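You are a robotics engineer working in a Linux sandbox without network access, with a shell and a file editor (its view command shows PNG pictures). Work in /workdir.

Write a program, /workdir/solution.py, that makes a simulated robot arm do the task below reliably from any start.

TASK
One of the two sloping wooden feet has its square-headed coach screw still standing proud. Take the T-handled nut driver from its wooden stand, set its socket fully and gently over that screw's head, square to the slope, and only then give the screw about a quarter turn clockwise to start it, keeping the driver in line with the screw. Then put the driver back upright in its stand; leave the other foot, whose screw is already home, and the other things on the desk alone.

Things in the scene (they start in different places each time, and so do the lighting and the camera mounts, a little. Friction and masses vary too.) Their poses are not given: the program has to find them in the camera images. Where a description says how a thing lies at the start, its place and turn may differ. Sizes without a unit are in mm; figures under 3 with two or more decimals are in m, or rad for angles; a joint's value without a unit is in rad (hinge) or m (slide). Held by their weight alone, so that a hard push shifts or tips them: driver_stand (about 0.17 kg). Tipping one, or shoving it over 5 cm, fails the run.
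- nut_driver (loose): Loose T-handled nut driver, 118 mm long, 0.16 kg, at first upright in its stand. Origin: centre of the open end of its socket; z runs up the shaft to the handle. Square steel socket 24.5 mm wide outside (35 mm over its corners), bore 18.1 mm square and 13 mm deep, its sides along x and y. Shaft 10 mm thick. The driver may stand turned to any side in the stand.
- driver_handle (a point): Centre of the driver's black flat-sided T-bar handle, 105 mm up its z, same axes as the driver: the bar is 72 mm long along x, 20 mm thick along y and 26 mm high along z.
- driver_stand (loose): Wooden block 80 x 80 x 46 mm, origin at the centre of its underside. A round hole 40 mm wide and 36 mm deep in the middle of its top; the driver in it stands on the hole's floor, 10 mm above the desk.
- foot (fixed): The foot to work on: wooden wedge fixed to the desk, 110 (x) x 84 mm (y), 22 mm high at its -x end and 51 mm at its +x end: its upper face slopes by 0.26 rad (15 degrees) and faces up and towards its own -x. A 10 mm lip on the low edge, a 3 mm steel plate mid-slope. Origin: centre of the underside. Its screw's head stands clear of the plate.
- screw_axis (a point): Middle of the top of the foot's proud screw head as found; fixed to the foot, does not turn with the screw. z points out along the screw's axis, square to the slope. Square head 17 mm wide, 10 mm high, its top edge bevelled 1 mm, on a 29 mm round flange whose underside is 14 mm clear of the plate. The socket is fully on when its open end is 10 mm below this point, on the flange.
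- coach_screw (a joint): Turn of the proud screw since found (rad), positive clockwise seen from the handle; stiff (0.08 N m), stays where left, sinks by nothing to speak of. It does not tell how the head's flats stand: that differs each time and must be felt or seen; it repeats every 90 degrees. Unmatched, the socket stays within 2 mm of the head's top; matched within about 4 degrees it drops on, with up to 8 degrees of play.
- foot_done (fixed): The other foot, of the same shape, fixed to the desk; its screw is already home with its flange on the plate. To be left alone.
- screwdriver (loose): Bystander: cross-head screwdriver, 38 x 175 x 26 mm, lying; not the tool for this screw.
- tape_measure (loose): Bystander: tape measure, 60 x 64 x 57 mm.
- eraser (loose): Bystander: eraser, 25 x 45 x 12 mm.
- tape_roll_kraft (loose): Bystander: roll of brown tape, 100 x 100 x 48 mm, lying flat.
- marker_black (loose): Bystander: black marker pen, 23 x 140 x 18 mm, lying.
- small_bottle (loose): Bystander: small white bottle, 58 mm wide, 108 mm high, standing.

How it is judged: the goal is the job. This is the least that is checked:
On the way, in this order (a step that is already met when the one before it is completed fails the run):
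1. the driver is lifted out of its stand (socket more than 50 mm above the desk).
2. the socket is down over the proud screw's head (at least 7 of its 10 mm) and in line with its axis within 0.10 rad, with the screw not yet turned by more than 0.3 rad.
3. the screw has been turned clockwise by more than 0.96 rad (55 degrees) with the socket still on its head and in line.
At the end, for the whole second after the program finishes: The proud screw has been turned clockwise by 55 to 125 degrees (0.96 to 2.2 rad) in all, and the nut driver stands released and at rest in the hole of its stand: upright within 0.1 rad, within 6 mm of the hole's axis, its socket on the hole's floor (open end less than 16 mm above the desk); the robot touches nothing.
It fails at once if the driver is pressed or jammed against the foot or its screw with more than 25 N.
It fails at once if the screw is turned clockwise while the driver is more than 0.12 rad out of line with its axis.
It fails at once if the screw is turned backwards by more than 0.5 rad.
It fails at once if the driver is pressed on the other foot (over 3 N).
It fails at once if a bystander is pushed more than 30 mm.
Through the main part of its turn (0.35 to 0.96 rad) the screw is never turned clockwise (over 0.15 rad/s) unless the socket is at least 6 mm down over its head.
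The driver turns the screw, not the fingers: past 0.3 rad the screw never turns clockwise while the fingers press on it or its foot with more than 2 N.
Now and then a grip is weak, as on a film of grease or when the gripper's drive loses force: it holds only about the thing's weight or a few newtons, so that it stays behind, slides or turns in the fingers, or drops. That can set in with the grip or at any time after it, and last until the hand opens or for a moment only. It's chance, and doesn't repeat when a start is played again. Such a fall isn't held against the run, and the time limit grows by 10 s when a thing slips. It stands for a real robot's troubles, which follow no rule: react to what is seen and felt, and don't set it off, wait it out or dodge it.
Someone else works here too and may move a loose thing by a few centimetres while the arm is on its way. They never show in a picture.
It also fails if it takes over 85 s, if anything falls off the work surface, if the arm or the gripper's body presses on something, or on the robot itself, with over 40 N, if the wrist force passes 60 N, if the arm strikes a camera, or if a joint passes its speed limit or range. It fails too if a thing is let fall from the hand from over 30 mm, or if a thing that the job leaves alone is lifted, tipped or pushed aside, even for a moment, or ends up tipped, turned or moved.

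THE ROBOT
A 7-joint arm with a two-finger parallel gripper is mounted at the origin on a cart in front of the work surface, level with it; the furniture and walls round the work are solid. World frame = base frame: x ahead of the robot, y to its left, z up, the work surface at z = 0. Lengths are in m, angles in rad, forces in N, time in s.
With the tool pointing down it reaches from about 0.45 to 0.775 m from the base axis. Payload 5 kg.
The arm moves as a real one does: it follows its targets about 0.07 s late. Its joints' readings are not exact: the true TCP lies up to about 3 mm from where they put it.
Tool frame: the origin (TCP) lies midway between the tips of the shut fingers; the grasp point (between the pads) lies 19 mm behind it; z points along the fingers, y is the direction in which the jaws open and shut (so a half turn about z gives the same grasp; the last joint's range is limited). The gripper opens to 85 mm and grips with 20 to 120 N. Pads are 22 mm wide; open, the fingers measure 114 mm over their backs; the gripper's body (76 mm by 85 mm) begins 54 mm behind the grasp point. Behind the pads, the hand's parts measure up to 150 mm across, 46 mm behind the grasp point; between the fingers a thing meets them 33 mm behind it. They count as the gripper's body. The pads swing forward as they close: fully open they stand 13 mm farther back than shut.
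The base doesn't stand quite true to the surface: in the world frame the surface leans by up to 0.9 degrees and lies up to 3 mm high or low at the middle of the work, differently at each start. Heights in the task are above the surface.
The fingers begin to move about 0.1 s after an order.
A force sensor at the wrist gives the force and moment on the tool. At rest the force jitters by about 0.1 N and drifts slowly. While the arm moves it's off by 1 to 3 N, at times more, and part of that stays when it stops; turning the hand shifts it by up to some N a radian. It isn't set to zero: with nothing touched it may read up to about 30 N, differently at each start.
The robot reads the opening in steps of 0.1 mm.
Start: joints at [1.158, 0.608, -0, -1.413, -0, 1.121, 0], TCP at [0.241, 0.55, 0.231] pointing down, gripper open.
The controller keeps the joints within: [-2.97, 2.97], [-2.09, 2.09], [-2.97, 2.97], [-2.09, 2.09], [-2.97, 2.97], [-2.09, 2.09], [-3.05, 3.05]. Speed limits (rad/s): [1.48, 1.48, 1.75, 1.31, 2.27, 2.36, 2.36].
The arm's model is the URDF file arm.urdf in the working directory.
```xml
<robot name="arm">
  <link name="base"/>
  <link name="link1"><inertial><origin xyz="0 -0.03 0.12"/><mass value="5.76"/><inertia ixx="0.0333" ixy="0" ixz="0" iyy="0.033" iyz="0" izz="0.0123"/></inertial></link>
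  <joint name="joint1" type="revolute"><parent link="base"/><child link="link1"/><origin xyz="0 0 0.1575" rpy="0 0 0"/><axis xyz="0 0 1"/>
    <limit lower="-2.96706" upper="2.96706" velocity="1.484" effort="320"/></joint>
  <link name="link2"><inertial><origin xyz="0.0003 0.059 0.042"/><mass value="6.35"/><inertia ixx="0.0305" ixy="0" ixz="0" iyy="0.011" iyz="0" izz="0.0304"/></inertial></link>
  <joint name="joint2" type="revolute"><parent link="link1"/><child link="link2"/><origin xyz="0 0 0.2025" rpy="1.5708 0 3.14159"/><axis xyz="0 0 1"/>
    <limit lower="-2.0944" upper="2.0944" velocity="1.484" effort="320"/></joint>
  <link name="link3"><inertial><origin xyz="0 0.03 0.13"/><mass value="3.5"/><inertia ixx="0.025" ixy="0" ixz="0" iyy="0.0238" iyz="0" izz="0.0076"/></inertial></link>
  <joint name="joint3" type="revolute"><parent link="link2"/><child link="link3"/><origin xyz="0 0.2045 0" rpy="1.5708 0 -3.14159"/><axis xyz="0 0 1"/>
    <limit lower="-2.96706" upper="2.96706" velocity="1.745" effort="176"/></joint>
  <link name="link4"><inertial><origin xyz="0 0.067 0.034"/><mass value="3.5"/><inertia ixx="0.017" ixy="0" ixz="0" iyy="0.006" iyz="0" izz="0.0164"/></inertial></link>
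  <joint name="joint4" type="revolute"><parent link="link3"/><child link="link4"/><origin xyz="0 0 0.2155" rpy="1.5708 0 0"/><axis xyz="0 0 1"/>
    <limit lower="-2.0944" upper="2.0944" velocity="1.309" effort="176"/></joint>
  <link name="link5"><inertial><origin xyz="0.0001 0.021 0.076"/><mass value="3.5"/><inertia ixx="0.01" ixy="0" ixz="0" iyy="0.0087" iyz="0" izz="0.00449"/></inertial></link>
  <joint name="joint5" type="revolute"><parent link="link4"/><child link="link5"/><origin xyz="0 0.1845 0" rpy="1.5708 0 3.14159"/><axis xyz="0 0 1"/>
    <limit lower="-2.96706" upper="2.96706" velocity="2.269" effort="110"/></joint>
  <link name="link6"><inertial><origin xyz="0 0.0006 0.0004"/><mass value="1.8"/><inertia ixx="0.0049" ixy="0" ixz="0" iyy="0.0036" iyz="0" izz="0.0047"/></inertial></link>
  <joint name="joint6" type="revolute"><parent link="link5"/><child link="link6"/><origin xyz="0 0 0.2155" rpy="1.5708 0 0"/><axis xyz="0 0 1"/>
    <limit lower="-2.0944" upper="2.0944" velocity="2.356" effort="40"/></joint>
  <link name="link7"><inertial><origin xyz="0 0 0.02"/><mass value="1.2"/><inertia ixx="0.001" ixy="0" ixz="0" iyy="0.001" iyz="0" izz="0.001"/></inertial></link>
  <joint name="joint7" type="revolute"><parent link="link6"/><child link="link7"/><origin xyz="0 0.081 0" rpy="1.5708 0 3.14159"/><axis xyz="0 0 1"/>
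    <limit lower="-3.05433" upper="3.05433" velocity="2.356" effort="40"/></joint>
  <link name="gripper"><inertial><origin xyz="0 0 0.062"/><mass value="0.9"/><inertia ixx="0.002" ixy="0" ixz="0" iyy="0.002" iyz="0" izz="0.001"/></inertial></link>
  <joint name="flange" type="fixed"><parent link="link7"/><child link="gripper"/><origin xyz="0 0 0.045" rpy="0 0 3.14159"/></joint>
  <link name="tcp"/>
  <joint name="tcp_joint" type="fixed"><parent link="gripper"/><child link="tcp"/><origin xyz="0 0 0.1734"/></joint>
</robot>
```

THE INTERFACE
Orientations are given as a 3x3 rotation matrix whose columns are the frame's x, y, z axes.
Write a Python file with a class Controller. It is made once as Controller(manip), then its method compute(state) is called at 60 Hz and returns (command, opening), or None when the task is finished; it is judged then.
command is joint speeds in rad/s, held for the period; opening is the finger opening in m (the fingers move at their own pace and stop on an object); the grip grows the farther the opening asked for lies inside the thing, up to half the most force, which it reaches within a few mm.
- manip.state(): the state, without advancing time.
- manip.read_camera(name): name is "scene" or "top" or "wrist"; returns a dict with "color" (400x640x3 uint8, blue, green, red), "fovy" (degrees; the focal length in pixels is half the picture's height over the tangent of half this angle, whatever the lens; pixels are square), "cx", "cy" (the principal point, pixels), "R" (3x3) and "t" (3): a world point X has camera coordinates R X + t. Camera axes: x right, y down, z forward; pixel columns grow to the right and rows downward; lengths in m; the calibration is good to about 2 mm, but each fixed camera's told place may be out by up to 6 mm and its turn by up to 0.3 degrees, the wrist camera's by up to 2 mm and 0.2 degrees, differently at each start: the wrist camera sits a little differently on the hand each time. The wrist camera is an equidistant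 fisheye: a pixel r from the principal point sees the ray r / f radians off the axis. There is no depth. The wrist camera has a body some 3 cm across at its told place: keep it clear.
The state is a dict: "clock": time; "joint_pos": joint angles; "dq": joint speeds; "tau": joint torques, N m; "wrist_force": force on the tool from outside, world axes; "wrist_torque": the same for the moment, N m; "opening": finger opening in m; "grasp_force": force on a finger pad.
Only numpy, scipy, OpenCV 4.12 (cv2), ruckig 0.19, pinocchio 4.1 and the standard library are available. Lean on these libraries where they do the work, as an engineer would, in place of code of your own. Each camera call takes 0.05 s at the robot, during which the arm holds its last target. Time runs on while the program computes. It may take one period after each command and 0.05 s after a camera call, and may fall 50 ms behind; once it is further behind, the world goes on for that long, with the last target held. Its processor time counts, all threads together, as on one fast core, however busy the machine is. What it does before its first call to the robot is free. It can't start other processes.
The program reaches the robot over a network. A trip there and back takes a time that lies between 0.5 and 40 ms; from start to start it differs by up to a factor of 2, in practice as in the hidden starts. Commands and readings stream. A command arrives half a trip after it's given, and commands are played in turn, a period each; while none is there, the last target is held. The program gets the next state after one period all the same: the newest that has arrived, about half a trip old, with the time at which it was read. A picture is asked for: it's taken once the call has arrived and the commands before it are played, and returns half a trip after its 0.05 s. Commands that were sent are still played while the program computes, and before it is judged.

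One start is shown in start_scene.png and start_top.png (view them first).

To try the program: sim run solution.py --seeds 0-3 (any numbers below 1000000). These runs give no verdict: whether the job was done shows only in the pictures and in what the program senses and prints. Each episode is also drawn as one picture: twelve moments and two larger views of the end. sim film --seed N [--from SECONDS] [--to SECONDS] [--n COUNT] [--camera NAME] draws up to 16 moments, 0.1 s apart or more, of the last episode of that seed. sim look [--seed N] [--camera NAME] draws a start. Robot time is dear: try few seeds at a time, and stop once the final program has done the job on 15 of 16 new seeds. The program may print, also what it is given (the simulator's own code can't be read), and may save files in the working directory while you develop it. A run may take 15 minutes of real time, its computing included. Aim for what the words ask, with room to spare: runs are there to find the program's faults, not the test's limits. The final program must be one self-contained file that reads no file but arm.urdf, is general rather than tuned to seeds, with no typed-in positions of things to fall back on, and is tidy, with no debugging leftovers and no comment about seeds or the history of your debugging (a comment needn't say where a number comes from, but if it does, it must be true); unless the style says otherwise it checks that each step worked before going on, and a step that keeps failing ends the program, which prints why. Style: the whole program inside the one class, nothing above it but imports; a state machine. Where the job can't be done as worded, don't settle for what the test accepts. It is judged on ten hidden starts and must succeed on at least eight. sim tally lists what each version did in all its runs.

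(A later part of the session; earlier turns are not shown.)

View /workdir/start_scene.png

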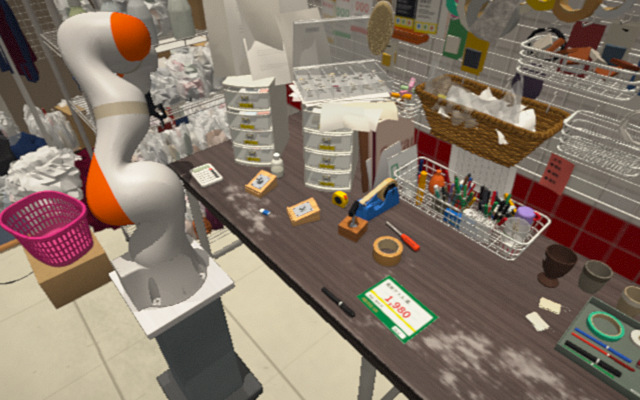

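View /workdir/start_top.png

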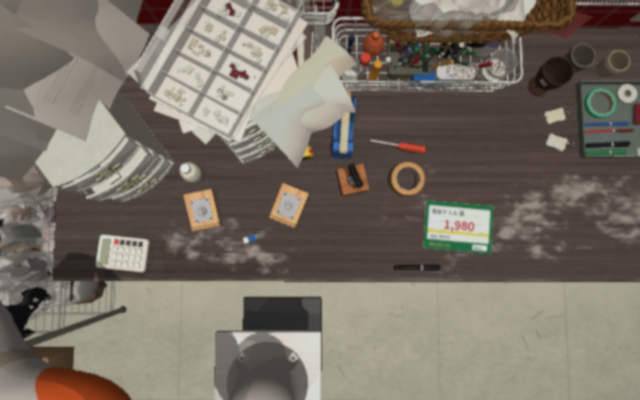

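```bash
cd /workdir && awk 'length>120{print FILENAME": "FNR": "length}' solution.py; wc -l solution.py; sed -n 1,520p solution.py
```

```bash
cd /workdir && sed -n 520,1100p solution.py
```

```text
solution.py: 452: 122
solution.py: 514: 122
solution.py: 645: 126
solution.py: 671: 123
solution.py: 760: 125
solution.py: 770: 121
solution.py: 819: 128
solution.py: 961: 128
1087 solution.py
import itertools
from types import SimpleNamespace

import cv2
import numpy as np
import pinocchio as pin
import ruckig
from scipy.optimize import least_squares
from scipy.spatial import ConvexHull


class Controller:
    """Starts the proud coach screw with the T-handled nut driver and puts the driver back.

    A state machine: each state is a generator that yields one joint target per control period
    and returns the name of the next state. Without trouble the order is

        survey, inspect_feet, view_stand, check_stand, grasp, lift, line_up, seat, turn,
        withdraw, carry_back, set_down, check_stand

    A driver that slips is gripped anew in the stand, or on the screw (regrip). One that has fallen
    is looked for (search), taken by its shaft and stood in the stand again.

    Frames: `foot` lies on top of the plate with z along the screw, `head` is the top of the screw
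    in it with x square to a flat as found, and `grip` is the driver's pose in the tool frame.
    """

    PERIOD = 1 / 60
    JOINT_RANGE = np.array([2.95, 2.07, 2.95, 2.085, 2.95, 2.07, 3.03])
    JOINT_SPEED = np.array([1.48, 1.48, 1.75, 1.31, 2.27, 2.36, 2.36])
    WIDE, AJAR = 0.085, 0.050
    PAD_DEPTH, FLANGE_DEPTH = 0.019, 0.1734  # behind the TCP
    # Spheres (x, y, z, radius) in the tool frame round the finger links, body, camera and wrist.
    HAND_SPHERES = np.array([[0, 0.055, -0.065, 0.02], [0, -0.055, -0.065, 0.02], [0, 0, -0.12, 0.05],
                             [0.067, 0.016, -0.143, 0.025], [0, 0, -0.22, 0.055], [0, 0, -0.30, 0.085]])

    SLOPE = np.radians(15)
    PLATE_HEIGHT = 0.0396
    PROUD_TOP, HOME_TOP, HEAD_HEIGHT = 0.026, 0.012, 0.010
    STAND_HEIGHT, HOLE_FLOOR = 0.046, 0.010
    HANDLE_HEIGHT = 0.105

    # The fixed furniture at the back of the desk, as upright cylinders (x, y, radius): two drawer
    # towers and the papers that overhang one. The hand swings round only in the clear zone before
    # them, where a x + b y < c for each row (a, b, c).
    FURNITURE = np.array([[0.78, 0.52, 0.265], [0.87, 0.14, 0.235], [0.68, -0.10, 0.085]])
    CLEAR_ZONE = np.array([[1.0, 0.0, 0.51], [0.8, 0.6, 0.55]])
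    CARRY_HEIGHT = 0.128  # of the socket above the desk; clears the bottle
    HIGH, HOVER = 0.065, 0.015  # of the socket above the screw
    STAND_OFF = 0.045  # of the hand before a grasp and after a release

    QUARTER = np.pi / 2
    PLAY = np.radians(4)
    ENOUGH_TURN = np.radians(76)

    def __init__(self, manip):
        cv2.setNumThreads(1)
        self.manip = manip
        self.arm = pin.buildModelFromUrdf("arm.urdf")
        self.arm_data = self.arm.createData()
        self.tcp = self.arm.getFrameId("tcp")
        self.build_shapes()

        # The hand leans along the handle, towards its camera. That shows the socket to the camera
        # and keeps the wrist far enough from the shoulder over a foot that stands near the base.
        leaning = self.pose((0, 0, self.HANDLE_HEIGHT), pitch=np.radians(15))
        self.handle_hold = self.make_hold(leaning, 0.020, self.driver_shape[:1])
        self.hold = self.handle_hold

        self.sensed = self.target = self.parked = self.first_view = None
        self.opening = self.WIDE
        self.mount = np.zeros(6)  # correction of the wrist camera's told pose
        self.feet = []
        self.foot = self.head = self.stand = self.driver = self.grip = None
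        self.turned = 0.0
        self.angle = self.end_angle = self.offset = None  # of the socket, in the head's frame
        self.sensor_zero = None
        self.setbacks = {}

        self.states = {state.__name__: state for state in (
            self.survey, self.inspect_feet, self.view_stand, self.check_stand, self.grasp, self.lift,
            self.line_up, self.seat, self.turn, self.withdraw, self.carry_back, self.set_down,
            self.regrip, self.search)}
        self.state = "survey"
        self.running = self.survey()

    def compute(self, state):
        self.sensed = state
        if self.target is None:
            self.target = self.parked = np.array(state["joint_pos"])
        while self.state in self.states:
            try:
                goal = np.clip(next(self.running), -self.JOINT_RANGE, self.JOINT_RANGE)
            except StopIteration as end:
                self.enter(end.value)
            except RuntimeError as fault:
                self.enter(self.setback(str(fault), "failed", allowed=0))
            else:
                speed = (goal - self.target) / self.PERIOD
                speed /= max(1.0, np.max(np.abs(speed) / (0.85 * self.JOINT_SPEED)))
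                self.target = self.target + speed * self.PERIOD
                return speed, self.opening
        return None

    def enter(self, state):
        self.state = state
        self.say(f"-> {state}")
        if state in self.states:
            self.running = self.states[state]()

    def say(self, text):
        print(f"{self.sensed['clock']:5.1f} s  {text}")

    def setback(self, why, next_state, allowed=3):
        """Names the state to go on with after a failed check, or ends the job if it keeps failing."""
        self.setbacks[why] = self.setbacks.get(why, 0) + 1
        if self.setbacks[why] > allowed:
            self.say(f"giving up: {why}")
            return "failed"
        self.say(why)
        return next_state

    # ------------------------------------------------------------------ states

    def survey(self):
        """Rough places of the feet and the stand, from the overhead camera."""
        self.first_view = yield from self.look("top")
        wood, grid = self.wood_map(self.first_view, self.desk_grid(self.PLATE_HEIGHT))
        feet = self.match_template(wood, grid, self.foot_template, np.pi, count=2)
        for foot, _ in feet:
            wood[np.linalg.norm(grid - foot.translation, axis=2) < 0.07] = 0
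        (stand, score), = self.match_template(wood, grid, self.stand_template, self.QUARTER)
        if min(score, feet[1][1]) < 0.3:
            return self.setback("the overhead camera does not show two feet and a stand", "survey")
        self.stand = self.raised(stand, -self.PLATE_HEIGHT)
        self.feet = sorted((foot for foot, _ in feet), key=lambda foot: self.distance(foot, self.hand()))
        return "inspect_feet"

    def inspect_feet(self):
        """Finds the proud screw and how its flats stand, and calibrates the wrist camera's mount."""
        turns = np.radians(np.arange(0, 90, 0.5))
        for rough in self.feet:
            views, foot = [], None
            first_side = 1 if self.target[6] < 0.1 else -1
            for side in (first_side, 0, -first_side):
                yield from self.travel(self.plan_view(rough.translation, 1.3 * side, 0.2 * abs(side), 0.25))
                views.append((yield from self.look()))
                foot, support = self.fit_foot(views, rough, foot)
                proud, home = (self.head_scores(views, foot, top, turns) for top in (self.PROUD_TOP, self.HOME_TOP))
                if support > 0.7 and home.max() > max(proud.max(), 0) + 0.3:
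                    break
            if support > 0.7 and proud.max() > max(home.max(), 0) + 0.1:
                self.foot, self.head = foot, self.pose((0, 0, self.PROUD_TOP), yaw=turns[proud.argmax()])
                self.say(f"proud screw at {(foot * self.head).translation.round(3)}")
                return "view_stand"
        return self.setback("no foot shows a proud screw", "inspect_feet", allowed=1)

    def view_stand(self):
        """Moves the empty hand to where its camera looks down on the stand."""
        self.opening = self.WIDE
        top = self.raised(self.stand, self.STAND_HEIGHT)
        swing = np.copysign(0.3, self.target[6])  # reverses the last joint, so a second try sees something new
        yield from self.cross(self.plan_view(top.translation, swing, 0.0, 0.29))
        return "check_stand"

    def check_stand(self):
        """Measures the stand and the driver in it, and decides whether the job is done."""
        view = yield from self.look()
        if not self.find_stand(view):
            return self.setback("the stand is not where it was", "view_stand")
        if not self.find_driver_in_stand(view):
            return self.setback("the driver is not in its stand", "search")
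        in_stand = self.stand.inverse() * self.driver
        upright = (in_stand.rotation[2, 2] > np.cos(0.07)
                   and np.linalg.norm(in_stand.translation - [0, 0, self.HOLE_FLOOR]) < 0.0055)
        if self.turned >= self.ENOUGH_TURN:
            if upright:
                self.say(f"screw turned by {np.degrees(self.turned):.0f} degrees, driver upright in its stand")
                return "done"
            return self.setback("the driver leans in its stand", "grasp")
        return "grasp"

    def grasp(self):
        """Comes down on the driver, checking on the way that it has not been moved, and grips it."""
        lying = self.driver.rotation[2, 2] < 0.5
        look_again = "search" if lying else "view_stand"
        self.driver, self.hold, twist, joints = self.plan_grasp(lying)
        self.opening = self.AJAR + 0.02 * abs(twist)
        yield from self.cross(joints)
        if not (yield from self.follow_driver(0.008)):
            return self.setback("the driver has been moved", look_again)
        if (yield from self.feel(self.driver * self.pose(yaw=twist) * self.hold.tool, 0.06, 6.0)):
            yield from self.let_go()
            return self.setback("the fingers touched something on the way down", look_again)
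        self.grip = self.hold.tool.inverse()
        if not (yield from self.follow_driver(0.004)):
            yield from self.let_go()
            return self.setback("the driver has been moved", look_again)
        yield from self.set_fingers(0.0)
        if not self.firm():
            yield from self.let_go()
            return self.setback("the grip did not take", look_again)
        return "carry_back" if lying else "lift"

    def lift(self):
        """Draws the driver out of the stand, checking that it comes along while it is still in the hole."""
        start = self.hand()
        yield from self.slide(self.raised(start, 0.018), 0.06)
        view = yield from self.look()
        if not (self.firm() and self.grip_unchanged(view, leeway=2.0)):
            if self.holding():
                yield from self.feel(start, 0.008, 1.5)
            yield from self.let_go()
            return self.setback("the driver slipped as it was lifted", "check_stand")
        yield from self.slide(self.raised(start, self.CARRY_HEIGHT - self.HOLE_FLOOR), 0.2)
        view = yield from self.look()
        if not self.holding():
            return self.setback("the driver fell", "view_stand")
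        self.measure_grip(view)
        shift, tilt = self.gap(self.grip, self.hold.tool.inverse())
        if not self.firm() or shift > 0.005 or tilt > 0.06:
            return self.setback("the driver slipped", "carry_back")
        return "carry_back" if self.turned >= self.ENOUGH_TURN else "line_up"

    def line_up(self):
        """Rehearses the turn backwards high above the screw, to learn how the force sensor's zero
        shifts with it, then brings the socket close and measures the foot once more."""
        self.angle, self.end_angle, joints = self.plan_bite()
        arc = self.angle - self.end_angle
        yield from self.cross(joints, pace=0.6)
        yield from self.wait(0.2)
        angles, wrenches = [], []
        for share in self.ramp(1.0 / arc, 3.0 / arc):
            yield self.track(self.over_screw(self.end_angle + share * arc, self.HIGH), self.target)
            angles.append(self.socket_angle())
            wrenches.append(self.wrench())
        self.sensor_zero = np.linalg.lstsq(self.harmonics(np.array(angles)).T, np.array(wrenches), rcond=None)[0]
        for height in (self.HIGH, self.HOVER):
            yield from self.slide(self.over_screw(self.angle, height), 0.08)
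            view = yield from self.look()
            if not (self.firm() and self.grip_unchanged(view)):
                return (yield from self.leave_screw("the driver slipped", view))
        foot, support = self.fit([view], self.foot_shape, self.foot, [0.002, 0.002, 0.0005, 0.001, 0.001, 0.002],
                                 (5, 3, 2), self.hidden(view, holding=True))
        if support < 0.6:
            return (yield from self.leave_screw("the foot is not where it was measured", view))
        self.foot = foot
        self.offset = np.array([0.0, 0.0, 0.003])
        yield from self.slide(self.over_screw(self.angle, self.offset[2]), 0.025)
        yield from self.tare()
        return "seat"

    def seat(self):
        """Lowers the socket under force control. While it is caught on the head, it is worked
        round in a growing spiral and rocked about its axis."""
        caught, pressed, rock, aside = 0.0, 0, 0.0, np.zeros(2)
        for _ in range(round(13 / self.PERIOD)):
            load = yield from self.comply(self.angle + rock, 4.0, aside)
            depth = -self.offset[2]
            pressed = pressed + 1 if load[2] > 3.0 and depth > 0.008 else 0
            if pressed > 12 or depth > 0.014 or caught > 6.0 or not self.holding():
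                break
            if depth < 0.008 and load[2] > 2.0 and np.hypot(*load[:2]) < 3.5:
                caught += self.PERIOD
                aside = 0.0004 * caught * np.array([np.cos(5 * caught), np.sin(5 * caught)])
                rock = min(0.07 * caught, 0.16) * np.sin(3.1 * caught)
        self.head = self.head * self.pose(yaw=rock)
        self.offset = self.pose(yaw=-rock).act(self.offset + np.r_[aside, 0])
        view = yield from self.look()
        if not self.holding():
            return self.setback("the driver fell", "search")
        if not (self.firm() and self.grip_unchanged(view)):
            self.measure_grip(view)
            if self.socket().translation[2] < -0.005:
                return self.setback("the driver slipped on the screw", "regrip")
            return (yield from self.leave_screw("the driver slipped", view))
        if pressed <= 12:
            return (yield from self.leave_screw("the socket did not go on", view, allowed=1))
        self.say(f"socket on, {1000 * depth:.1f} mm deep")
        return "turn"

    def turn(self):
        """Turns the screw, leaning lightly on it and giving way to side forces, then eases back
        to the middle of the play."""
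        start, seated, torques, steady = self.angle, self.offset.copy(), [], True
        arc = start - self.end_angle
        for share in self.ramp(0.6 / arc, 2.0 / arc):
            self.angle = start - share * arc
            load = yield from self.comply(self.angle, 2.5)
            torques.append(load[5])
            steady = self.firm() and np.abs(self.offset - seated).max() < 0.002 and np.linalg.norm(load[:3]) < 12
            if not steady:
                break
        far_end, ease = self.angle, min(self.PLAY, start - self.angle)
        for share in self.ramp(3.0, 20.0):
            self.angle = far_end + share * ease
            yield from self.comply(self.angle, 2.5)
        if steady and np.median(torques) < 0.025:
            return self.setback("the screw did not resist, so it was not turned", "withdraw", allowed=1)
        self.turned += start - self.angle
        self.say(f"turned {np.degrees(self.turned):.0f} degrees against {np.median(torques):.2f} N m")
        return "withdraw" if steady else self.setback("the driver slipped on the screw", "regrip")

    def withdraw(self):
        """Draws the socket off, checking half way that the driver comes along."""
        for height in (-0.005, 0.002):
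            for _ in range(round(3 / self.PERIOD)):
                yield from self.comply(self.angle, -8.0, speed=0.012)
                if self.offset[2] > height:
                    break
            else:
                raise RuntimeError("the socket is stuck on the screw")
            if height < 0:
                view = yield from self.look()
                if not (self.firm() and self.grip_unchanged(view)):
                    return self.setback("the driver slipped on the screw", "regrip")
        yield from self.slide(self.over_screw(self.angle, self.HIGH), 0.15)
        view = yield from self.look()
        if not self.holding():
            return self.setback("the driver fell", "search")
        if not (self.firm() and self.grip_unchanged(view)):
            return (yield from self.leave_screw("the driver slipped", view))
        return "carry_back" if self.turned >= self.ENOUGH_TURN else "line_up"

    def carry_back(self):
        """Brings the driver upright over the stand, which may have been moved meanwhile."""
        if self.hold is not self.handle_hold:
            yield from self.slide(self.raised(self.hand(), max(0.0, 0.2 - self.hand().translation[2])), 0.2)
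        yield from self.cross(self.plan_return(), pace=0.6)
        view = yield from self.look()
        if not self.holding():
            return self.setback("the driver fell", "search")
        if self.hold is self.handle_hold:
            self.measure_grip(view)
        before = self.stand
        if not self.find_stand(view, holding=True):
            return self.setback("the stand is not where it was", "carry_back")
        if self.distance(before, self.stand) > 0.015:
            return self.setback("the stand has been moved", "carry_back")
        return "set_down"

    def set_down(self):
        """Lowers the driver into the hole until the floor carries it, and lets go."""
        heading = self.heading(self.stand.inverse() * self.hand() * self.grip)

        def over_hole(height):
            return self.stand * self.pose((0, 0, height), yaw=heading) * self.grip.inverse()

        yield from self.slide(over_hole(self.STAND_HEIGHT + 0.012), 0.15)
        view = yield from self.look()
        if not self.holding():
            return self.setback("the driver fell", "view_stand")
        if self.hold is self.handle_hold and not self.grip_unchanged(view):
            self.measure_grip(view)
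        before = self.stand
        if not self.find_stand(view, holding=True) or self.distance(before, self.stand) > 0.008:
            yield from self.slide(self.raised(self.hand(), 0.05), 0.15)
            return self.setback("the stand has been moved", "carry_back")
        yield from self.slide(over_hole(self.STAND_HEIGHT + 0.004), 0.04)
        for height, speed in ((self.STAND_HEIGHT - 0.004, 0.01), (self.HOLE_FLOOR + 0.004, 0.015)):
            if (yield from self.feel(over_hole(height), speed, 3.5)):
                yield from self.slide(over_hole(self.STAND_HEIGHT + 0.03), 0.05, guard=40.0)
                return self.setback("the socket caught on the stand", "carry_back")
        if not (yield from self.feel(over_hole(self.HOLE_FLOOR - 0.006), 0.0035, 1.0)):
            self.say("the floor of the hole was not felt")
        yield from self.let_go()
        return "check_stand" if self.hold is self.handle_hold else "view_stand"

    def regrip(self):
        """Grips the driver anew while its socket sits on the screw, and sets it in line again.
        The fingers open only briefly, because the driver starts to tip on the slope."""
        self.opening = self.hold.width + 0.014
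        for _ in range(30):
            yield self.target
            if self.sensed["opening"] > self.hold.width + 0.002:
                break
        yield from self.set_fingers(0.0)
        view = yield from self.look()
        if not self.holding():
            yield from self.let_go()
            return self.setback("the driver fell", "search")
        seated = self.foot * self.head * self.pose((*self.offset[:2], -self.HEAD_HEIGHT), yaw=self.angle)
        leaning = [seated * self.pose((0, 0, 0.012 * abs(pitch)), pitch=pitch) for pitch in np.arange(-0.3, 0.3, 0.005)]
        self.grip = view.hand.inverse() * self.best_guess(view, leaning, self.hold.parts)
        if not (self.firm() and self.grip_unchanged(view, leeway=2.0)):
            return self.setback("the new grip on the screw did not take", "regrip", allowed=1)
        self.offset = self.socket().translation + [0, 0, 0.001]
        yield from self.slide(self.over_screw(self.angle, self.offset[2], self.offset[:2]), 0.02)
        return "seat" if self.turned < self.ENOUGH_TURN and self.angle - self.end_angle > 3 * self.PLAY else "withdraw"

    def search(self):
        """Finds a fallen driver by what has changed in the overhead picture, then measures it from near."""
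        self.opening = self.WIDE
        yield from self.cross(self.parked)
        view = yield from self.look("top")
        grid = self.desk_grid(0.015)
        before, now = (self.plan(seen, seen.looks["dark"][0], grid) for seen in (self.first_view, view))
        change = np.clip((np.abs(now - before - np.median(now - before)) - 0.03) / 0.08, 0, 1)
        was_black = cv2.dilate((before > np.median(before) + 0.1).astype(np.uint8), np.ones((5, 5), np.uint8))
        change[was_black > 0] = 0  # where the handle used to be
        (rough, score), = self.match_template(change, grid, self.driver_template, 2 * np.pi)
        if score < 0.35:
            return self.setback("the driver does not show on the desk", "view_stand", allowed=1)
        yield from self.cross(self.plan_view(rough.translation, 0.0, 0.0, 0.29))
        view = yield from self.look()
        flat = self.on_desk(rough) * self.pose((-0.06, 0, 0.0122), roll=self.QUARTER) * self.pose(pitch=self.QUARTER)
        guesses = [self.pose((x, y, 0)) * flat * self.pose(roll=0.02, pitch=turn)
                   for x in (-0.008, 0, 0.008) for y in (-0.008, 0, 0.008) for turn in (-0.12, 0, 0.12)]
        self.driver, support = self.fit([view], self.driver_shape, self.best_guess(view, guesses, self.driver_shape, 6),
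                                        [0.008, 0.001, 0.008, 0.02, 0.1, 0.03], (12, 6, 3, 2), self.hidden(view))
        if support < 0.45:
            return self.setback("the fallen driver does not lie flat on the desk", "search", allowed=1)
        return "grasp"

    # ------------------------------------------------------------------ steps shared by states

    def follow_driver(self, limit):
        """Refines the pose of the driver before the open hand. False if it is no longer there."""
        view = yield from self.look()
        standing = self.hold is self.handle_hold
        spread = [0.004, 0.004, 0.001, 0.004, 0.004, 0.04] if standing else [0.003, 0.001, 0.003, 0.01, 0.02, 0.01]
        driver, support = self.fit([view], self.hold.parts, self.driver, spread, (10, 5, 3, 2), self.hidden(view))
        if support < 0.45 or self.distance(driver, self.driver) > limit:
            return False
        self.driver = driver
        return True

    def leave_screw(self, why, view, allowed=3):
        """Lifts clear of the screw after a failed check, to start again from the stand."""
        if not self.holding():
            return self.setback("the driver fell", "search")
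        if not self.grip_unchanged(view):
            self.measure_grip(view)
        rise = max(0.0, self.HIGH - self.socket().translation[2])
        yield from self.slide(self.pose(rise * self.foot.rotation[:, 2]) * self.hand(), 0.05)
        return self.setback(why, "carry_back", allowed)

    def let_go(self):
        yield from self.set_fingers(self.AJAR)
        yield from self.slide(self.hand() * self.pose((0, 0, -self.STAND_OFF)), 0.12)

    # ------------------------------------------------------------------ planning

    def make_hold(self, grasp_point, width, parts):
        """A way to hold the driver: the hand comes down the z axis of a frame at the grasp point."""
        tool = grasp_point * self.pose(roll=np.pi) * self.pose((0, 0, self.PAD_DEPTH))
        return SimpleNamespace(tool=tool, width=width, parts=parts)

    def shaft_hold(self, lean):
        """For a driver that lies with its y up: across the shaft, the hand leaning towards the
        handle and the pads' lowest corner 3 mm above the desk."""
        tips = self.pose((0, 0.011 * np.sin(lean) - 0.008, 0.066), roll=lean - self.QUARTER) * self.pose(yaw=self.QUARTER)
        return self.make_hold(tips * self.pose((0, 0, self.PAD_DEPTH)), 0.008, self.driver_shape)

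    def in_clear_zone(self, pose):
        """The pose drawn towards the base until it lies in the clear zone."""
        share = 1 / max(1.0, np.max(self.CLEAR_ZONE[:, :2] @ pose.translation[:2] / self.CLEAR_ZONE[:, 2]))
        return pin.SE3(pose.rotation, pose.translation * [share, share, 1])

    def clearance(self, joints):
        """The hand's horizontal distance from the furniture."""
        centres = self.place(self.hand(joints), self.HAND_SPHERES[:, :3])
        distances = np.linalg.norm(centres[:, None, :2] - self.FURNITURE[:, :2], axis=2)
        return np.min(distances - self.HAND_SPHERES[:, 3:] - self.FURNITURE[:, 2])

    def awkwardness(self, joints):
        """Grows as the hand nears the furniture, and a little with the way to go."""
        gap = self.clearance(joints)
        return 5 * max(0.0, -gap) + 0.5 * max(0.0, 0.03 - gap) + 0.008 * np.abs(joints - self.target).max()

    def plan_view(self, point, swing, lean, distance):
        """Joints that aim the wrist camera at a point, the hand swung from outward and leaning."""
        azimuth = np.arctan2(point[1], point[0])
        attitude = self.pose(point, yaw=azimuth + swing) * self.pose(pitch=lean) * self.pose(roll=np.pi)
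        hand = self.in_clear_zone(attitude * self.pose((-0.035, -0.008, 0.143 - distance)))
        for outward in np.arange(0, 0.16, 0.01):
            joints = self.solve(self.pose(outward * np.array([np.cos(azimuth), np.sin(azimuth), 0])) * hand)
            if joints is not None:
                return joints
        raise RuntimeError("a viewpoint is out of reach")

    def plan_grasp(self, lying):
        """The driver's pose, a hold, the hand's twist from it and the joints for the stand-off.
        Close to the furniture the hand comes down twisted and the pads turn the driver as they
        close. A lying driver is taken with as much lean as there is room for, since the hand must
        tip over by the rest."""
        if lying:
            options = [(self.driver, self.shaft_hold(lean), 0.0, -0.2 * lean) for lean in np.radians([30, 20, 12, 5])]
        else:
            options = [(self.driver * self.pose(yaw=end), self.handle_hold, twist, 0.08 * abs(twist))
                       for end in (0, np.pi) for twist in (0.0, 0.3, -0.3, 0.55, -0.55)]
        plans = []
        for driver, hold, twist, cost in options:
            hand = driver * self.pose(yaw=twist) * hold.tool
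            joints = self.solve(hand * self.pose((0, 0, -self.STAND_OFF)))
            lifts = [] if joints is None else [self.reach(self.raised(hand, rise), joints) for rise in (0, 0.06, 0.12)]
            if lifts and all(lift is not None for lift in lifts) and (not lying or self.clearance(joints) > 0.01):
                plans.append((cost + self.awkwardness(lifts[0]), driver, hold, twist, joints))
        if not plans:
            raise RuntimeError("the driver is out of reach")
        return min(plans, key=lambda plan: plan[0])[1:]

    def plan_bite(self):
        """Start and end angle of the socket for the rest of the turn, or for half a quarter turn
        if the arm lacks reach or room for it in one go, and the joints high above the end."""
        plans = []
        for turn in np.arange(self.QUARTER - self.turned, np.radians(10), -np.radians(3)):
            if self.turned + turn < self.ENOUGH_TURN:
                turn = min(turn, self.QUARTER / 2)
            shortfall = 0.12 * (self.QUARTER - self.turned - turn)
            for start in -self.turned + self.QUARTER * np.arange(4):
                end = start - turn - self.PLAY
                course = [self.solve(self.over_screw(end, self.HIGH))]
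                for angle, height in itertools.product(np.linspace(end, start, 4), (self.HIGH, 0.025, -self.HEAD_HEIGHT)):
                    if course[-1] is not None:
                        course.append(self.reach(self.over_screw(angle, height), course[-1]))
                if course[-1] is not None:
                    plans.append((shortfall + max(map(self.awkwardness, course)), start, end, course[0]))
            if any(plan[0] < shortfall + 0.06 for plan in plans):
                break
```

```text
                break
        if not plans:
            raise RuntimeError("the screw is out of reach")
        return min(plans, key=lambda plan: plan[0])[1:]

    def plan_return(self):
        """Joints that hold the driver upright over the stand, with the hand away from the furniture
        and, when it lies low, from the feet."""
        plans = []
        for heading in np.arange(0, 2 * np.pi, np.pi / 10):
            low = self.stand * self.pose(yaw=heading) * self.grip.inverse()
            joints = self.solve(self.raised(low, self.CARRY_HEIGHT))
            if joints is None or any(self.reach(pose, joints) is None for pose in (low, self.raised(low, 0.06))):
                continue
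            cost = self.awkwardness(joints)
            if self.hold is not self.handle_hold:
                cost += self.awkwardness((joints + self.target) / 2)
                body = self.place(low, np.outer([0.1, 0.18, 0.26], [0, 0, -1]))
                cost += sum(max(0.0, 0.14 - np.hypot(*(body - foot.translation).T[:2]).min()) for foot in self.feet)
            plans.append((cost, joints))
        if not plans:
            raise RuntimeError("the stand is out of reach")
        return min(plans, key=lambda plan: plan[0])[1]

    def over_screw(self, angle, height, aside=(0.0, 0.0)):
        """The tool's pose that puts the socket's mouth at a height above the head, in line with it."""
        return self.foot * self.head * self.pose((*aside, height), yaw=angle) * self.grip.inverse()

    # ------------------------------------------------------------------ geometry

    @staticmethod
    def pose(position=(0, 0, 0), roll=0.0, pitch=0.0, yaw=0.0):
        return pin.SE3(pin.rpy.rpyToMatrix(roll, pitch, yaw), np.array(position, float))

    @staticmethod
    def step(change):
        return pin.SE3(pin.exp3(np.array(change[3:], float)), np.array(change[:3], float))

    @staticmethod
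    def place(pose, points):
        return points @ pose.rotation.T + pose.translation

    @staticmethod
    def distance(a, b):
        return np.linalg.norm(a.translation - b.translation)

    @staticmethod
    def heading(pose):
        return np.arctan2(pose.rotation[1, 0], pose.rotation[0, 0])

    @staticmethod
    def azimuth(pose):
        return np.arctan2(pose.translation[1], pose.translation[0])

    @staticmethod
    def wrap(angle):
        return (angle + np.pi) % (2 * np.pi) - np.pi

    def gap(self, a, b):
        return self.distance(a, b), np.linalg.norm(pin.log3(a.rotation.T @ b.rotation))

    def raised(self, pose, height):
        return self.pose((0, 0, height)) * pose

    def on_desk(self, pose):
        """A pose's place and heading laid on the desk, whose plane is known from the foot."""
        desk = self.foot * self.pose(pitch=self.SLOPE) * self.pose((0, 0, -self.PLATE_HEIGHT))
        x, y, _ = desk.actInv(pose.translation)
        return desk * self.pose((x, y, 0), yaw=self.heading(pose) - self.heading(desk))

    # ------------------------------------------------------------------ arm and fingers

    def hand(self, joints=None):
        pin.framesForwardKinematics(self.arm, self.arm_data, self.target if joints is None else joints)
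        return self.arm_data.oMf[self.tcp].copy()

    def track(self, pose, joints):
        """Inverse kinematics from a nearby start, with the elbow's swivel (joint 3) kept."""
        joints = joints.copy()
        for _ in range(30):
            now = self.hand(joints)
            error = np.r_[pose.translation - now.translation, pin.log3(pose.rotation @ now.rotation.T)]
            if np.abs(error).max() < 1e-6:
                break
            jacobian = pin.computeFrameJacobian(self.arm, self.arm_data, joints, self.tcp, pin.LOCAL_WORLD_ALIGNED)
            jacobian[:, 2] = 0
            change = jacobian.T @ np.linalg.solve(jacobian @ jacobian.T + 1e-6 * np.eye(6), error)
            joints += change / max(1.0, np.abs(change).max() / 0.4)
        return joints

    def reach(self, pose, start, wrap=False):
        """Elbow-up joints for a pose with some range to spare, or None."""
        joints = self.track(pose, start)
        joints = self.wrap(joints) if wrap else joints
        spare = np.array([0.05, 0.05, 0.05, 0.008, 0.05, 0.05, 0.05])
        within = np.all(np.abs(joints) < self.JOINT_RANGE - spare) and joints[3] < -0.3 and joints[5] > 0.2
        return joints if within and max(self.gap(self.hand(joints), pose)) < 1e-4 else None

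    def solve(self, pose):
        """Joints for a pose, or None. The elbow swivels only if the last joint needs it."""
        azimuth = self.azimuth(pose)
        roll = self.wrap(azimuth - self.heading(pose * self.pose(yaw=self.QUARTER)) - self.QUARTER)
        for swivel in (0.0, 0.5, -0.5, 0.9, -0.9):
            joints = self.reach(pose, np.array([azimuth, 0.5, swivel, -1.7, 0, 0.9, roll]), wrap=True)
            if joints is not None:
                return joints
        return None

    def ramp(self, speed, acceleration):
        """Shares of a smooth move from 0 to 1, one per period."""
        wanted = ruckig.InputParameter(1)
        wanted.current_position, wanted.target_position = [0.0], [1.0]
        wanted.max_velocity, wanted.max_acceleration, wanted.max_jerk = [speed], [acceleration], [8 * acceleration]
        course = ruckig.Trajectory(1)
        ruckig.Ruckig(1).calculate(wanted, course)
        times = np.arange(self.PERIOD, course.duration + self.PERIOD, self.PERIOD)
        return [course.at_time(min(time, course.duration))[0][0] for time in times]

    def path(self, goal, pace, speed):
        """Joint targets that take the tool to a goal on a nearly straight line, keeping off the base."""
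        start = self.target
        first, last, middle = self.hand(start), self.hand(goal), self.hand((start + goal) / 2)
        halfway = (first.translation + last.translation) / 2
        nearest = min(np.hypot(*first.translation[:2]), np.hypot(*last.translation[:2]), 0.48)
        halfway[:2] *= max(1.0, nearest / np.hypot(*halfway[:2]))
        bent = np.clip(self.track(pin.SE3(middle.rotation, halfway), (start + goal) / 2), -self.JOINT_RANGE, self.JOINT_RANGE)
        bend = 4 * (bent - (start + goal) / 2)
        span = np.abs(goal - start) + np.abs(bend) + 1e-4
        length = self.distance(first, last) + 1e-4
        shares = self.ramp(min(np.min(pace * self.JOINT_SPEED / span), speed / length),
                           min(5 * pace / span.max(), 6 * speed / length, 2 * pace / length))
        return [start + share * (goal - start) + share * (1 - share) * bend for share in shares]

    def follow(self, path, guard):
        """Plays a path. Stops and returns True if the wrist force changes by more than the guard."""
        zero = self.wrench()[:3]
        for joints in path:
            yield joints
            if np.linalg.norm(self.wrench()[:3] - zero) > guard:
                return True
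        return False

    def travel(self, goal, pace=0.8, speed=1.0, guard=25.0):
        if (yield from self.follow(self.path(goal, pace, speed), guard)):
            raise RuntimeError("the hand ran into something")

    def cross(self, goal, pace=0.8):
        """A long move. At either end it passes through the clear zone, above the things on the desk."""
        if self.distance(self.hand(goal), self.hand()) > 0.04 or np.abs(goal - self.target).max() > 0.4:
            for joints in (self.target, goal):
                end = self.hand(joints)
                clear = self.raised(self.in_clear_zone(end), 0.17 - end.translation[2] if end.translation[2] < 0.13 else 0)
                waypoint = self.reach(clear, joints)
                if waypoint is None:
                    waypoint = self.reach(self.raised(end, clear.translation[2] - end.translation[2]), joints)
                if waypoint is not None and self.distance(self.hand(waypoint), end) > 0.015:
                    yield from self.travel(waypoint, pace)
        yield from self.travel(goal, pace)

    def slide(self, pose, speed, guard=15.0):
        """A short straight move."""
        yield from self.travel(self.track(pose, self.target), 0.5, speed, guard)

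    def feel(self, pose, speed, force):
        """A short straight move that ends early, returning True, on meeting the given force."""
        yield from self.wait(0.12)
        return (yield from self.follow(self.path(self.track(pose, self.target), 0.5, speed), force))

    def wait(self, time):
        for _ in range(round(time / self.PERIOD)):
            yield self.target

    def set_fingers(self, opening):
        """Orders an opening and waits until the fingers have stopped."""
        self.opening = opening
        yield from self.wait(0.25)
        for _ in range(20):
            before = self.sensed["opening"]
            yield from self.wait(0.1)
            if abs(self.sensed["opening"] - before) < 0.0003:
                break

    def holding(self):
        return -0.005 < self.sensed["opening"] - self.hold.width < 0.008

    def firm(self):
        return abs(self.sensed["opening"] - self.hold.width) < 0.003 and self.sensed["grasp_force"] > 15

    # ------------------------------------------------------------------ touch

    def wrench(self):
        return np.r_[self.sensed["wrist_force"], self.sensed["wrist_torque"]]

    def socket(self):
        """The socket's measured pose in the head's frame."""
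        return (self.foot * self.head).inverse() * self.hand(self.sensed["joint_pos"]) * self.grip

    def socket_angle(self):
        return self.heading(self.foot.inverse() * self.hand(self.sensed["joint_pos"]) * self.grip)

    @staticmethod
    def harmonics(angle):
        return np.array([np.ones_like(angle), np.cos(angle), np.sin(angle)])

    def net_wrench(self):
        return self.wrench() - self.harmonics(self.socket_angle()) @ self.sensor_zero

    def load(self):
        """Force and moment on the driver, in the head's frame."""
        sensor = self.hand(self.sensed["joint_pos"]).act(np.array([0, 0, -self.FLANGE_DEPTH]))
        return ((self.foot * self.head).inverse() * self.pose(sensor)).act(pin.Force(self.net_wrench())).vector

    def tare(self):
        yield from self.wait(0.2)
        readings = []
        for _ in range(12):
            yield self.target
            readings.append(self.net_wrench())
        self.sensor_zero[0] += np.mean(readings, 0)

    def comply(self, angle, press, aside=(0.0, 0.0), speed=0.0035):
        """One period of admittance control: press along the screw (pull if negative), give way
        across it. Returns the load."""
        load = self.load()
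        across = np.sign(load[:2]) * np.maximum(np.abs(load[:2]) - 0.5, 0)
        velocity = 0.0006 * np.r_[across, load[2] - press]
        if load[2] * np.sign(press) < 0.2 * abs(press):
            velocity[2] = -speed * np.sign(press)
        self.offset = self.offset + np.clip(velocity, -speed, speed) * self.PERIOD
        yield self.track(self.over_screw(angle, self.offset[2], self.offset[:2] + aside), self.target)
        return load

    # ------------------------------------------------------------------ finding things

    def look(self, name="wrist"):
        """Waits for the arm to stand still and takes a picture."""
        for _ in range(24):
            yield self.target
            if np.abs(self.sensed["joint_pos"] - self.target).max() < 2e-4:
                break
        return self.make_view(self.manip.read_camera(name), self.hand(self.sensed["joint_pos"]) if name == "wrist" else None)

    def fit_foot(self, views, rough, known):
        """A foot's pose and the share of its outline that agrees. The first view also settles
        which end is the high one; further views calibrate the camera's mount too."""
        spread = [0.01, 0.01, 0.004, 0.008, 0.008, 0.1]
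        if known is not None:
            return self.fit(views, self.foot_shape, known, spread, (4, 3, 2), calibrate=True)
        wood, grid = self.wood_map(views[0], self.grid(rough.translation, (0.1, 0.1), 0.003))
        (flat, _), = self.match_template(wood, grid, self.foot_template, np.pi)
        return max((self.fit(views, self.foot_shape, flat * self.pose(pitch=-self.SLOPE, yaw=yaw), spread, (12, 6, 3, 2))
                    for yaw in (0, np.pi)), key=lambda result: result[1])

    def find_stand(self, view, holding=False):
        """Searches round the stand's last place and updates it."""
        hidden = self.hidden(view, holding)
        top = self.raised(self.stand, self.STAND_HEIGHT).translation
        wood, grid = self.wood_map(view, self.grid(top, (0.12, 0.12), 0.003))
        guesses = [self.stand]
        for flat, score in self.match_template(wood, grid, self.stand_template, self.QUARTER, count=2):
            if score > 0.15:
                nearby = [self.on_desk(self.pose((x, y, 0)) * flat * self.pose(yaw=yaw)) for yaw in (-0.2, 0, 0.2)
                          for x, y in itertools.product(np.arange(-0.03, 0.031, 0.01), repeat=2)]
                guesses.append(self.best_guess(view, nearby, self.stand_shape, 8, holding))
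        stand, support = max((self.fit([view], self.stand_shape, guess, [0.01, 0.01, 0.002, 0.003, 0.003, 0.1],
                                       (12, 6, 3, 2), hidden) for guess in guesses), key=lambda result: result[1])
        if support > 0.58:
            self.stand = stand
        return support > 0.58

    def find_driver_in_stand(self, view):
        """Looks for the driver upright in the hole, then leaning in it or caught in its mouth."""
        handle, hidden = self.driver_shape[:1], self.hidden(view)
        guesses = [self.stand * self.pose((0, 0, self.HOLE_FLOOR), yaw=yaw) for yaw in np.arange(0, np.pi, 0.1)]
        self.driver, support = self.fit([view], handle, self.best_guess(view, guesses, handle, 8),
                                        [0.003, 0.003, 0.001, 0.01, 0.01, 0.1], (12, 6, 3, 2), hidden)
        if support <= 0.7:
            fits = [self.fit([view], handle, guess, [0.004, 0.004, 0.005, 0.1, 0.1, 0.1], (16, 10, 6, 3, 2), hidden)
                    for guess in self.leaning_guesses(view, hidden)]
            self.driver, support = max(fits, key=lambda result: result[1])
        return support > 0.7

    def leaning_guesses(self, view, hidden):
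        """Poses that put the socket in the stand's hole and the handle on the sight line to a black bar."""
        grid = self.grid(self.raised(self.stand, 0.12).translation, (0.13, 0.13), 0.003)
        dark = self.plan(view, view.looks["dark"][0], grid)
        black = np.clip((dark - np.median(dark)) / 0.3, 0, 1) * (self.plan(view, hidden, grid) == 0)
        eye = self.camera(view).inverse().translation
        for bar, _ in self.match_template(black, grid, self.handle_template, np.pi, count=2):
            sight = eye + np.outer(np.linspace(0.7, 1.2, 100), bar.translation - eye)
            for height in (self.HOLE_FLOOR, 0.025, 0.04):
                socket = self.stand.act(np.array([0, 0, height]))
< truncated lines 293-295 >
...rotation, socket)

    def fit_grip(self, view, guess):
        """The pads leave the held driver free only to slide between them and to swing about their axis."""
        pads = guess.inverse() * self.pose((0, 0, -self.PAD_DEPTH))
        driver, support = self.fit([view], self.driver_shape[:2], view.hand * guess, [0.002, 0.0005, 0.002, 0.002, 0.03, 0.002],
                                   (5, 3, 2, 2), self.hidden(view), about=pads)
        return view.hand.inverse() * driver, support

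    def grip_unchanged(self, view, leeway=1.0):
        """Whether the handle's near end still shows where the grip says it should."""
        edge = self.match_edges(view, view.hand * self.grip, self.driver_shape[0], 6, self.hidden(view))
        end = edge.points[:, 0] > 0.032
        return end.sum() >= 8 and np.percentile(np.abs(edge.shifts[end]), 70) < 1.5 * leeway

    def measure_grip(self, view):
        """Measures the driver's pose in the hand, searching widely if it has slipped."""
        grip, support = self.fit_grip(view, self.grip)
        if support < 0.7:
            pads = self.pose((0, 0, -self.PAD_DEPTH))
            guesses = [view.hand * pads * self.pose((x, 0, z), pitch=pitch) * pads.inverse() * self.hold.tool.inverse()
                       for x in np.arange(-0.012, 0.013, 0.004) for z in np.arange(-0.012, 0.028, 0.004)
                       for pitch in np.arange(-0.35, 0.36, 0.07)]
            found = view.hand.inverse() * self.best_guess(view, guesses, self.driver_shape[:2], 5)
            for _ in range(3):
                found, agreement = self.fit_grip(view, found)
            if agreement > support + 0.1:
                grip, support = found, agreement
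        if support > 0.35:
            self.grip = grip

    def best_guess(self, view, poses, parts, reach=3, holding=False):
        """The pose whose outline meets the most edges, near ones counting more."""
        hidden = self.hidden(view, holding)

        def score(pose):
            edges = [self.match_edges(view, pose, part, reach, hidden) for part in parts]
            return sum(np.sum(1 - 0.5 * np.abs(edge.shifts) / reach) / max(edge.sought, 30) for edge in edges)

        return max(poses, key=score)

    def head_scores(self, views, foot, top, turns):
        """For each turn of a head at the given height: how well dark bands match its flanks."""
        along = np.linspace(-0.0072, 0.0072, 9)
        total = np.zeros(len(turns))
        for view, quarter in itertools.product(views, range(4)):
            to_camera = self.camera(view) * foot
            facing = turns + quarter * self.QUARTER
            out = np.c_[np.cos(facing), np.sin(facing), 0 * facing][:, None]
            line = 0.0085 * out + along[:, None] * np.cross([0, 0, 1], out)
            upper, lower = (self.pixels(view, self.place(to_camera, line + [0, 0, top - down]))
                            for down in (0.001, self.HEAD_HEIGHT))
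            normal = self.square_to(upper[:, -1] - upper[:, 0])[:, None]
            width = np.sum((upper - lower) * normal, 2).mean(1)
            dark = view.looks["dark"][0]
            for edge, inward in ((upper, -normal), (lower, normal)):
                contrast = self.sample(dark, edge + inward) - self.sample(dark, edge - inward)
                contrast /= np.sqrt(np.abs(contrast) + 0.01)
                total += np.clip(width / 3, 0, 1) * (contrast.mean(1) - 0.5 * contrast.std(1))
        return total / len(views)

    @staticmethod
    def grid(centre, half, cell):
        """The points of a level patch."""
        x, y = (np.arange(-size, size + cell / 2, cell) for size in half)
        return np.stack(np.meshgrid(x, y, [0.0]), -1)[:, :, 0] + centre

    def desk_grid(self, height):
        return self.grid((0.53, 0.0, height), (0.25, 0.55), 0.004)

    def plan(self, view, image, grid):
        """An image resampled on a grid of world points."""
        return self.sample(image, self.pixels(view, self.place(self.camera(view), grid)))

    def wood_map(self, view, grid):
        """A plan that is 1 where the view shows pale wood and 0 on the desk."""
        warmth = self.plan(view, view.looks["wood"][0], grid)
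        return np.clip((warmth - np.percentile(warmth, 40) - 0.05) / 0.06, 0, 1), grid

    def match_template(self, plan, grid, template, period, count=1):
        """The best places and turns of a template in a plan, each with its score."""
        cell = grid[0, 1, 0] - grid[0, 0, 0]
        size = int(0.085 / cell)
        x, y = np.meshgrid(*[np.arange(-size, size + 1) * cell] * 2)
        yaws = np.arange(0, period, 0.09)
        scores = []
        for yaw in yaws:
            kernel = template(x * np.cos(yaw) + y * np.sin(yaw), np.abs(y * np.cos(yaw) - x * np.sin(yaw)))
            scores.append(cv2.filter2D(plan, -1, kernel / kernel[kernel > 0].sum(), borderType=cv2.BORDER_CONSTANT))
        best, turn = np.max(scores, 0), np.argmax(scores, 0)
        found = []
        for _ in range(count):
            at = np.unravel_index(best.argmax(), best.shape)
            found.append((self.pose(grid[at], yaw=yaws[turn[at]]), float(best[at])))
            best[np.linalg.norm(grid - grid[at], axis=2) < 0.08] = -1
        return found

    @staticmethod
    def foot_template(x, y):
        outside = np.maximum(np.abs(x) - 0.056, y - 0.043)
        return np.select([(np.abs(x) < 0.034) & (y < 0.028), outside < 0, outside < 0.012], [-1.0, 1.0, -1.0])

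    @staticmethod
    def stand_template(x, y):
        outside = np.maximum(np.abs(x), y) - 0.042
        return np.select([outside < 0, outside < 0.014], [1.0, -1.0])

    @staticmethod
    def handle_template(x, y):
        outside = np.maximum(np.abs(x) - 0.036, y - 0.013)
        return np.select([outside < 0, outside < 0.004, outside < 0.014], [1.0, 0.0, -1.0])

    @staticmethod
    def driver_template(x, y):
        """A driver lying flat, its handle towards +x."""
        outside = np.min([np.maximum(np.abs(x - middle) - half_x, y - half_y) for middle, half_x, half_y in
                          ((0.045, 0.013, 0.036), (0.0, 0.04, 0.005), (-0.049, 0.012, 0.012))], axis=0)
        return np.select([outside < 0, outside < 0.005, outside < 0.016], [1.0, 0.0, -0.4])

    # ------------------------------------------------------------------ outline fitting

    def build_shapes(self):
        """Things are made of convex parts, each with the look that sets it off from its background."""
        def box(half_x, half_y, low, high):
            return np.array(list(itertools.product((-half_x, half_x), (-half_y, half_y), (low, high))))

        def ring(radius, x, y, z):
            angles = np.linspace(0, 2 * np.pi, 16, endpoint=False)
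            return np.c_[x + radius * np.cos(angles), y + radius * np.sin(angles), np.full(16, z)]

        def part(corners, look, spacing, from_x=-1.0, behind=None):
            return SimpleNamespace(corners=corners, look=look, spacing=spacing, from_x=from_x, behind=behind)

        face = np.array([[x, y, -0.003] for x in (-0.057, 0.0573) for y in (-0.042, 0.042)])
        base = face - np.outer([0.022, 0.022, 0.0513, 0.0513], [np.sin(self.SLOPE), 0, np.cos(self.SLOPE)])
        wedge_without_lip = part(np.r_[face, base], "wood", 0.004, from_x=-0.042)
        plate = part(box(0.035, 0.028, -0.003, 0.0), "steel", 0.003)
        rivets = [part(ring(0.003, x, y, 0.0003), "dark", 0.002) for x in (-0.029, 0.029) for y in (-0.022, 0.022)]
        self.foot_shape = [wedge_without_lip, plate, *rivets]

        self.stand_shape = [part(box(0.04, 0.04, 0.0, self.STAND_HEIGHT), "wood", 0.003)]

        radius = 0.0055
        ball = np.concatenate([ring(radius * np.cos(a), 0, 0, radius * np.sin(a)) for a in np.linspace(-1.57, 1.57, 9)])
        core = box(0.036 - radius, 0.010 - radius, 0.092 + radius, 0.118 - radius)
        rounded = (core[:, None] + ball).reshape(-1, 3)
        handle = part(rounded[ConvexHull(rounded).vertices], "dark", 0.0015)
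        socket = part(np.r_[box(0.01225, 0.01225, 0.0, 0.013), box(0.0118, 0.0118, 0.013, 0.023)], "grey", 0.001, behind=handle)
        shaft = part(np.r_[ring(0.005, 0, 0, 0.023), ring(0.005, 0, 0, 0.092)], "grey", 0.002, behind=handle)
        self.driver_shape = [handle, socket, shaft]

        self.palm = part(box(0.022, 0.07, -0.1, -0.082), "dark", 0.004)
        self.finger = part(box(0.013, 0.012, -0.07, 0.0), "dark", 0.004)

    @staticmethod
    def make_view(shot, hand):
        """Each look is a pair of images: one blind to shadows, one that places an edge well."""
        blue, green, red = cv2.split(shot["color"].astype(np.float32))
        warmth = (green - blue) / (green + blue + 10)
        yellow = green ** 1.6 - blue ** 1.6
        looks = {"wood": (warmth, yellow), "steel": (-warmth, -yellow), "dark": (-0.3 * np.log(red + 5), -red ** 1.6),
                 "grey": ((blue - red) / (blue + red + 10), blue - red)}
        return SimpleNamespace(
            looks=looks, size=red.shape, hand=hand, centre=np.array([shot["cx"], shot["cy"]]),
            focal=len(red) / 2 / np.tan(np.radians(shot["fovy"]) / 2),
            told=pin.SE3(np.array(shot["R"]), np.array(shot["t"])))

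    def camera(self, view, mount=None):
        """From world to camera, with the wrist camera's mount corrected."""
        if view.hand is None:
            return view.told
        return self.step(self.mount if mount is None else mount) * view.told

    @staticmethod
    def pixels(view, points):
        if view.hand is None:
            scale = 1 / points[..., 2]
        else:
            radius = np.hypot(points[..., 0], points[..., 1]) + 1e-12
            scale = np.arctan2(radius, points[..., 2]) / radius
        return view.centre + view.focal * scale[..., None] * points[..., :2]

    @staticmethod
    def sample(image, pixels):
        return cv2.remap(image, pixels.astype(np.float32), None, cv2.INTER_LINEAR, borderMode=cv2.BORDER_REPLICATE)

    @staticmethod
    def square_to(directions):
        return np.c_[directions[:, 1], -directions[:, 0]] / np.linalg.norm(directions, axis=1)[:, None]

    def outline(self, view, pose, part):
        """Points on a part's silhouette, their pixels and the outward normals there."""
        to_camera = self.camera(view) * pose
        seen = self.place(to_camera, part.corners)
        flat = (seen[:, :2] / seen[:, 2:]).astype(np.float32)
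        loop = part.corners[cv2.convexHull(flat, returnPoints=False).ravel()]
        sides = np.roll(loop, -1, 0) - loop
        lengths = np.linalg.norm(sides, axis=1)
        ends = np.cumsum(lengths)
        along = np.arange(part.spacing / 2, ends[-1], part.spacing)
        side = np.searchsorted(ends, along)
        tangents = sides[side] / lengths[side, None]
        points = loop[side] + sides[side] - (ends[side] - along)[:, None] * tangents
        at = self.pixels(view, self.place(to_camera, points))
        ahead = self.pixels(view, self.place(to_camera, points + 1e-4 * tangents))
        return points, at, self.square_to(ahead - at)

    def cover(self, view, solids):
        """A mask of the pixels on or next to the given (pose, part) pairs."""
        mask = np.zeros(view.size, np.uint8)
        for pose, part in solids:
            loop = [np.round(self.outline(view, pose, part)[1]).astype(np.int32)]
            cv2.fillPoly(mask, loop, 255)
            cv2.polylines(mask, loop, True, 255, 5)
        return mask

    def hidden(self, view, holding=False):
        """A mask of what the hand, and the driver if held, hide in a wrist view."""
        width = self.sensed["opening"] / 2 + 0.012
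        back = 0.013 * (self.sensed["opening"] / self.WIDE) ** 2
        solids = [(view.hand, self.palm)]
        solids += [(view.hand * self.pose((0, side * width, -back)), self.finger) for side in (-1, 1)]
        if holding:
            solids += [(view.hand * self.grip, part) for part in self.driver_shape]
        return self.cover(view, solids)

    def match_edges(self, view, pose, part, reach, hidden=None):
        """Searches up to `reach` pixels across a part's expected outline for its edge."""
        points, at, normals = self.outline(view, pose, part)
        offsets = np.arange(-reach - 2, reach + 2.1, 0.5)
        lines = at[:, None] + offsets[:, None] * normals[:, None]
        steady, sharp = (-np.gradient(self.sample(image, lines), 0.5, axis=1) for image in view.looks[part.look])
        steady = steady * (np.abs(offsets) <= reach) * (1 - 0.5 * (offsets / (reach + 2)) ** 2)
        near = np.abs(offsets - offsets[steady.argmax(1)][:, None]) <= 1.5
        weight = near * (np.maximum(sharp, 0) ** 2 + 1e-9)
        shifts = (weight @ offsets) / weight.sum(1)
        visible = np.all((at > 3) & (at < np.array(view.size[::-1]) - 4), axis=1) & (points[:, 0] > part.from_x)
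        for mask in (hidden, part.behind and self.cover(view, [(pose, part.behind)])):
            if mask is not None:
                visible &= self.sample(mask, at[None])[0] == 0
        good = visible & (steady.max(1) > 0.02)
        return SimpleNamespace(points=points[good], found=(at + normals * shifts[:, None])[good], normals=normals[good],
                               shifts=shifts[good], sought=visible.sum())

    def fit(self, views, shape, guess, spread, reaches, hidden=None, calibrate=False, about=None):
        """Fits a shape's pose to the edges in the views, within a prior spread about a guess.
        Returns the pose and the share of the visible outline that agrees with it."""
        spread = np.r_[spread, [0.0012] * 3 + [0.002] * 3 if calibrate else []]
        about = self.pose() if about is None else about

        def unpack(scaled):
            change = scaled * spread
            return guess * about * self.step(change[:6]) * about.inverse(), change[6:] if calibrate else self.mount

        def misses(scaled):
            pose, mount = unpack(scaled)
            return np.concatenate([
                np.sum((self.pixels(view, self.place(self.camera(view, mount) * pose, points)) - found) * normals, 1)
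                for view, (points, found, normals) in zip(views, matches)])

        def cost(scaled):
            miss = misses(scaled) / (0.25 * reach)
            return np.r_[0.5 * np.sign(miss) * np.sqrt(np.log1p(miss ** 2)), scaled]

        scaled = np.r_[np.zeros(6), self.mount / spread[6:] if calibrate else []]
        pose = guess
        for reach in reaches:
            edges = [[self.match_edges(view, pose, part, reach, hidden) for part in shape] for view in views]
            matches = [[np.concatenate(column) for column in zip(*((e.points, e.found, e.normals) for e in row))]
                       for row in edges]
            scaled = least_squares(cost, scaled, method="lm", ftol=1e-3, xtol=1e-3).x
            pose, self.mount = unpack(scaled)
        sought = sum(edge.sought for row in edges for edge in row)
        return pose, np.sum(np.abs(misses(scaled)) < 1.0) / max(sought, 40)
```

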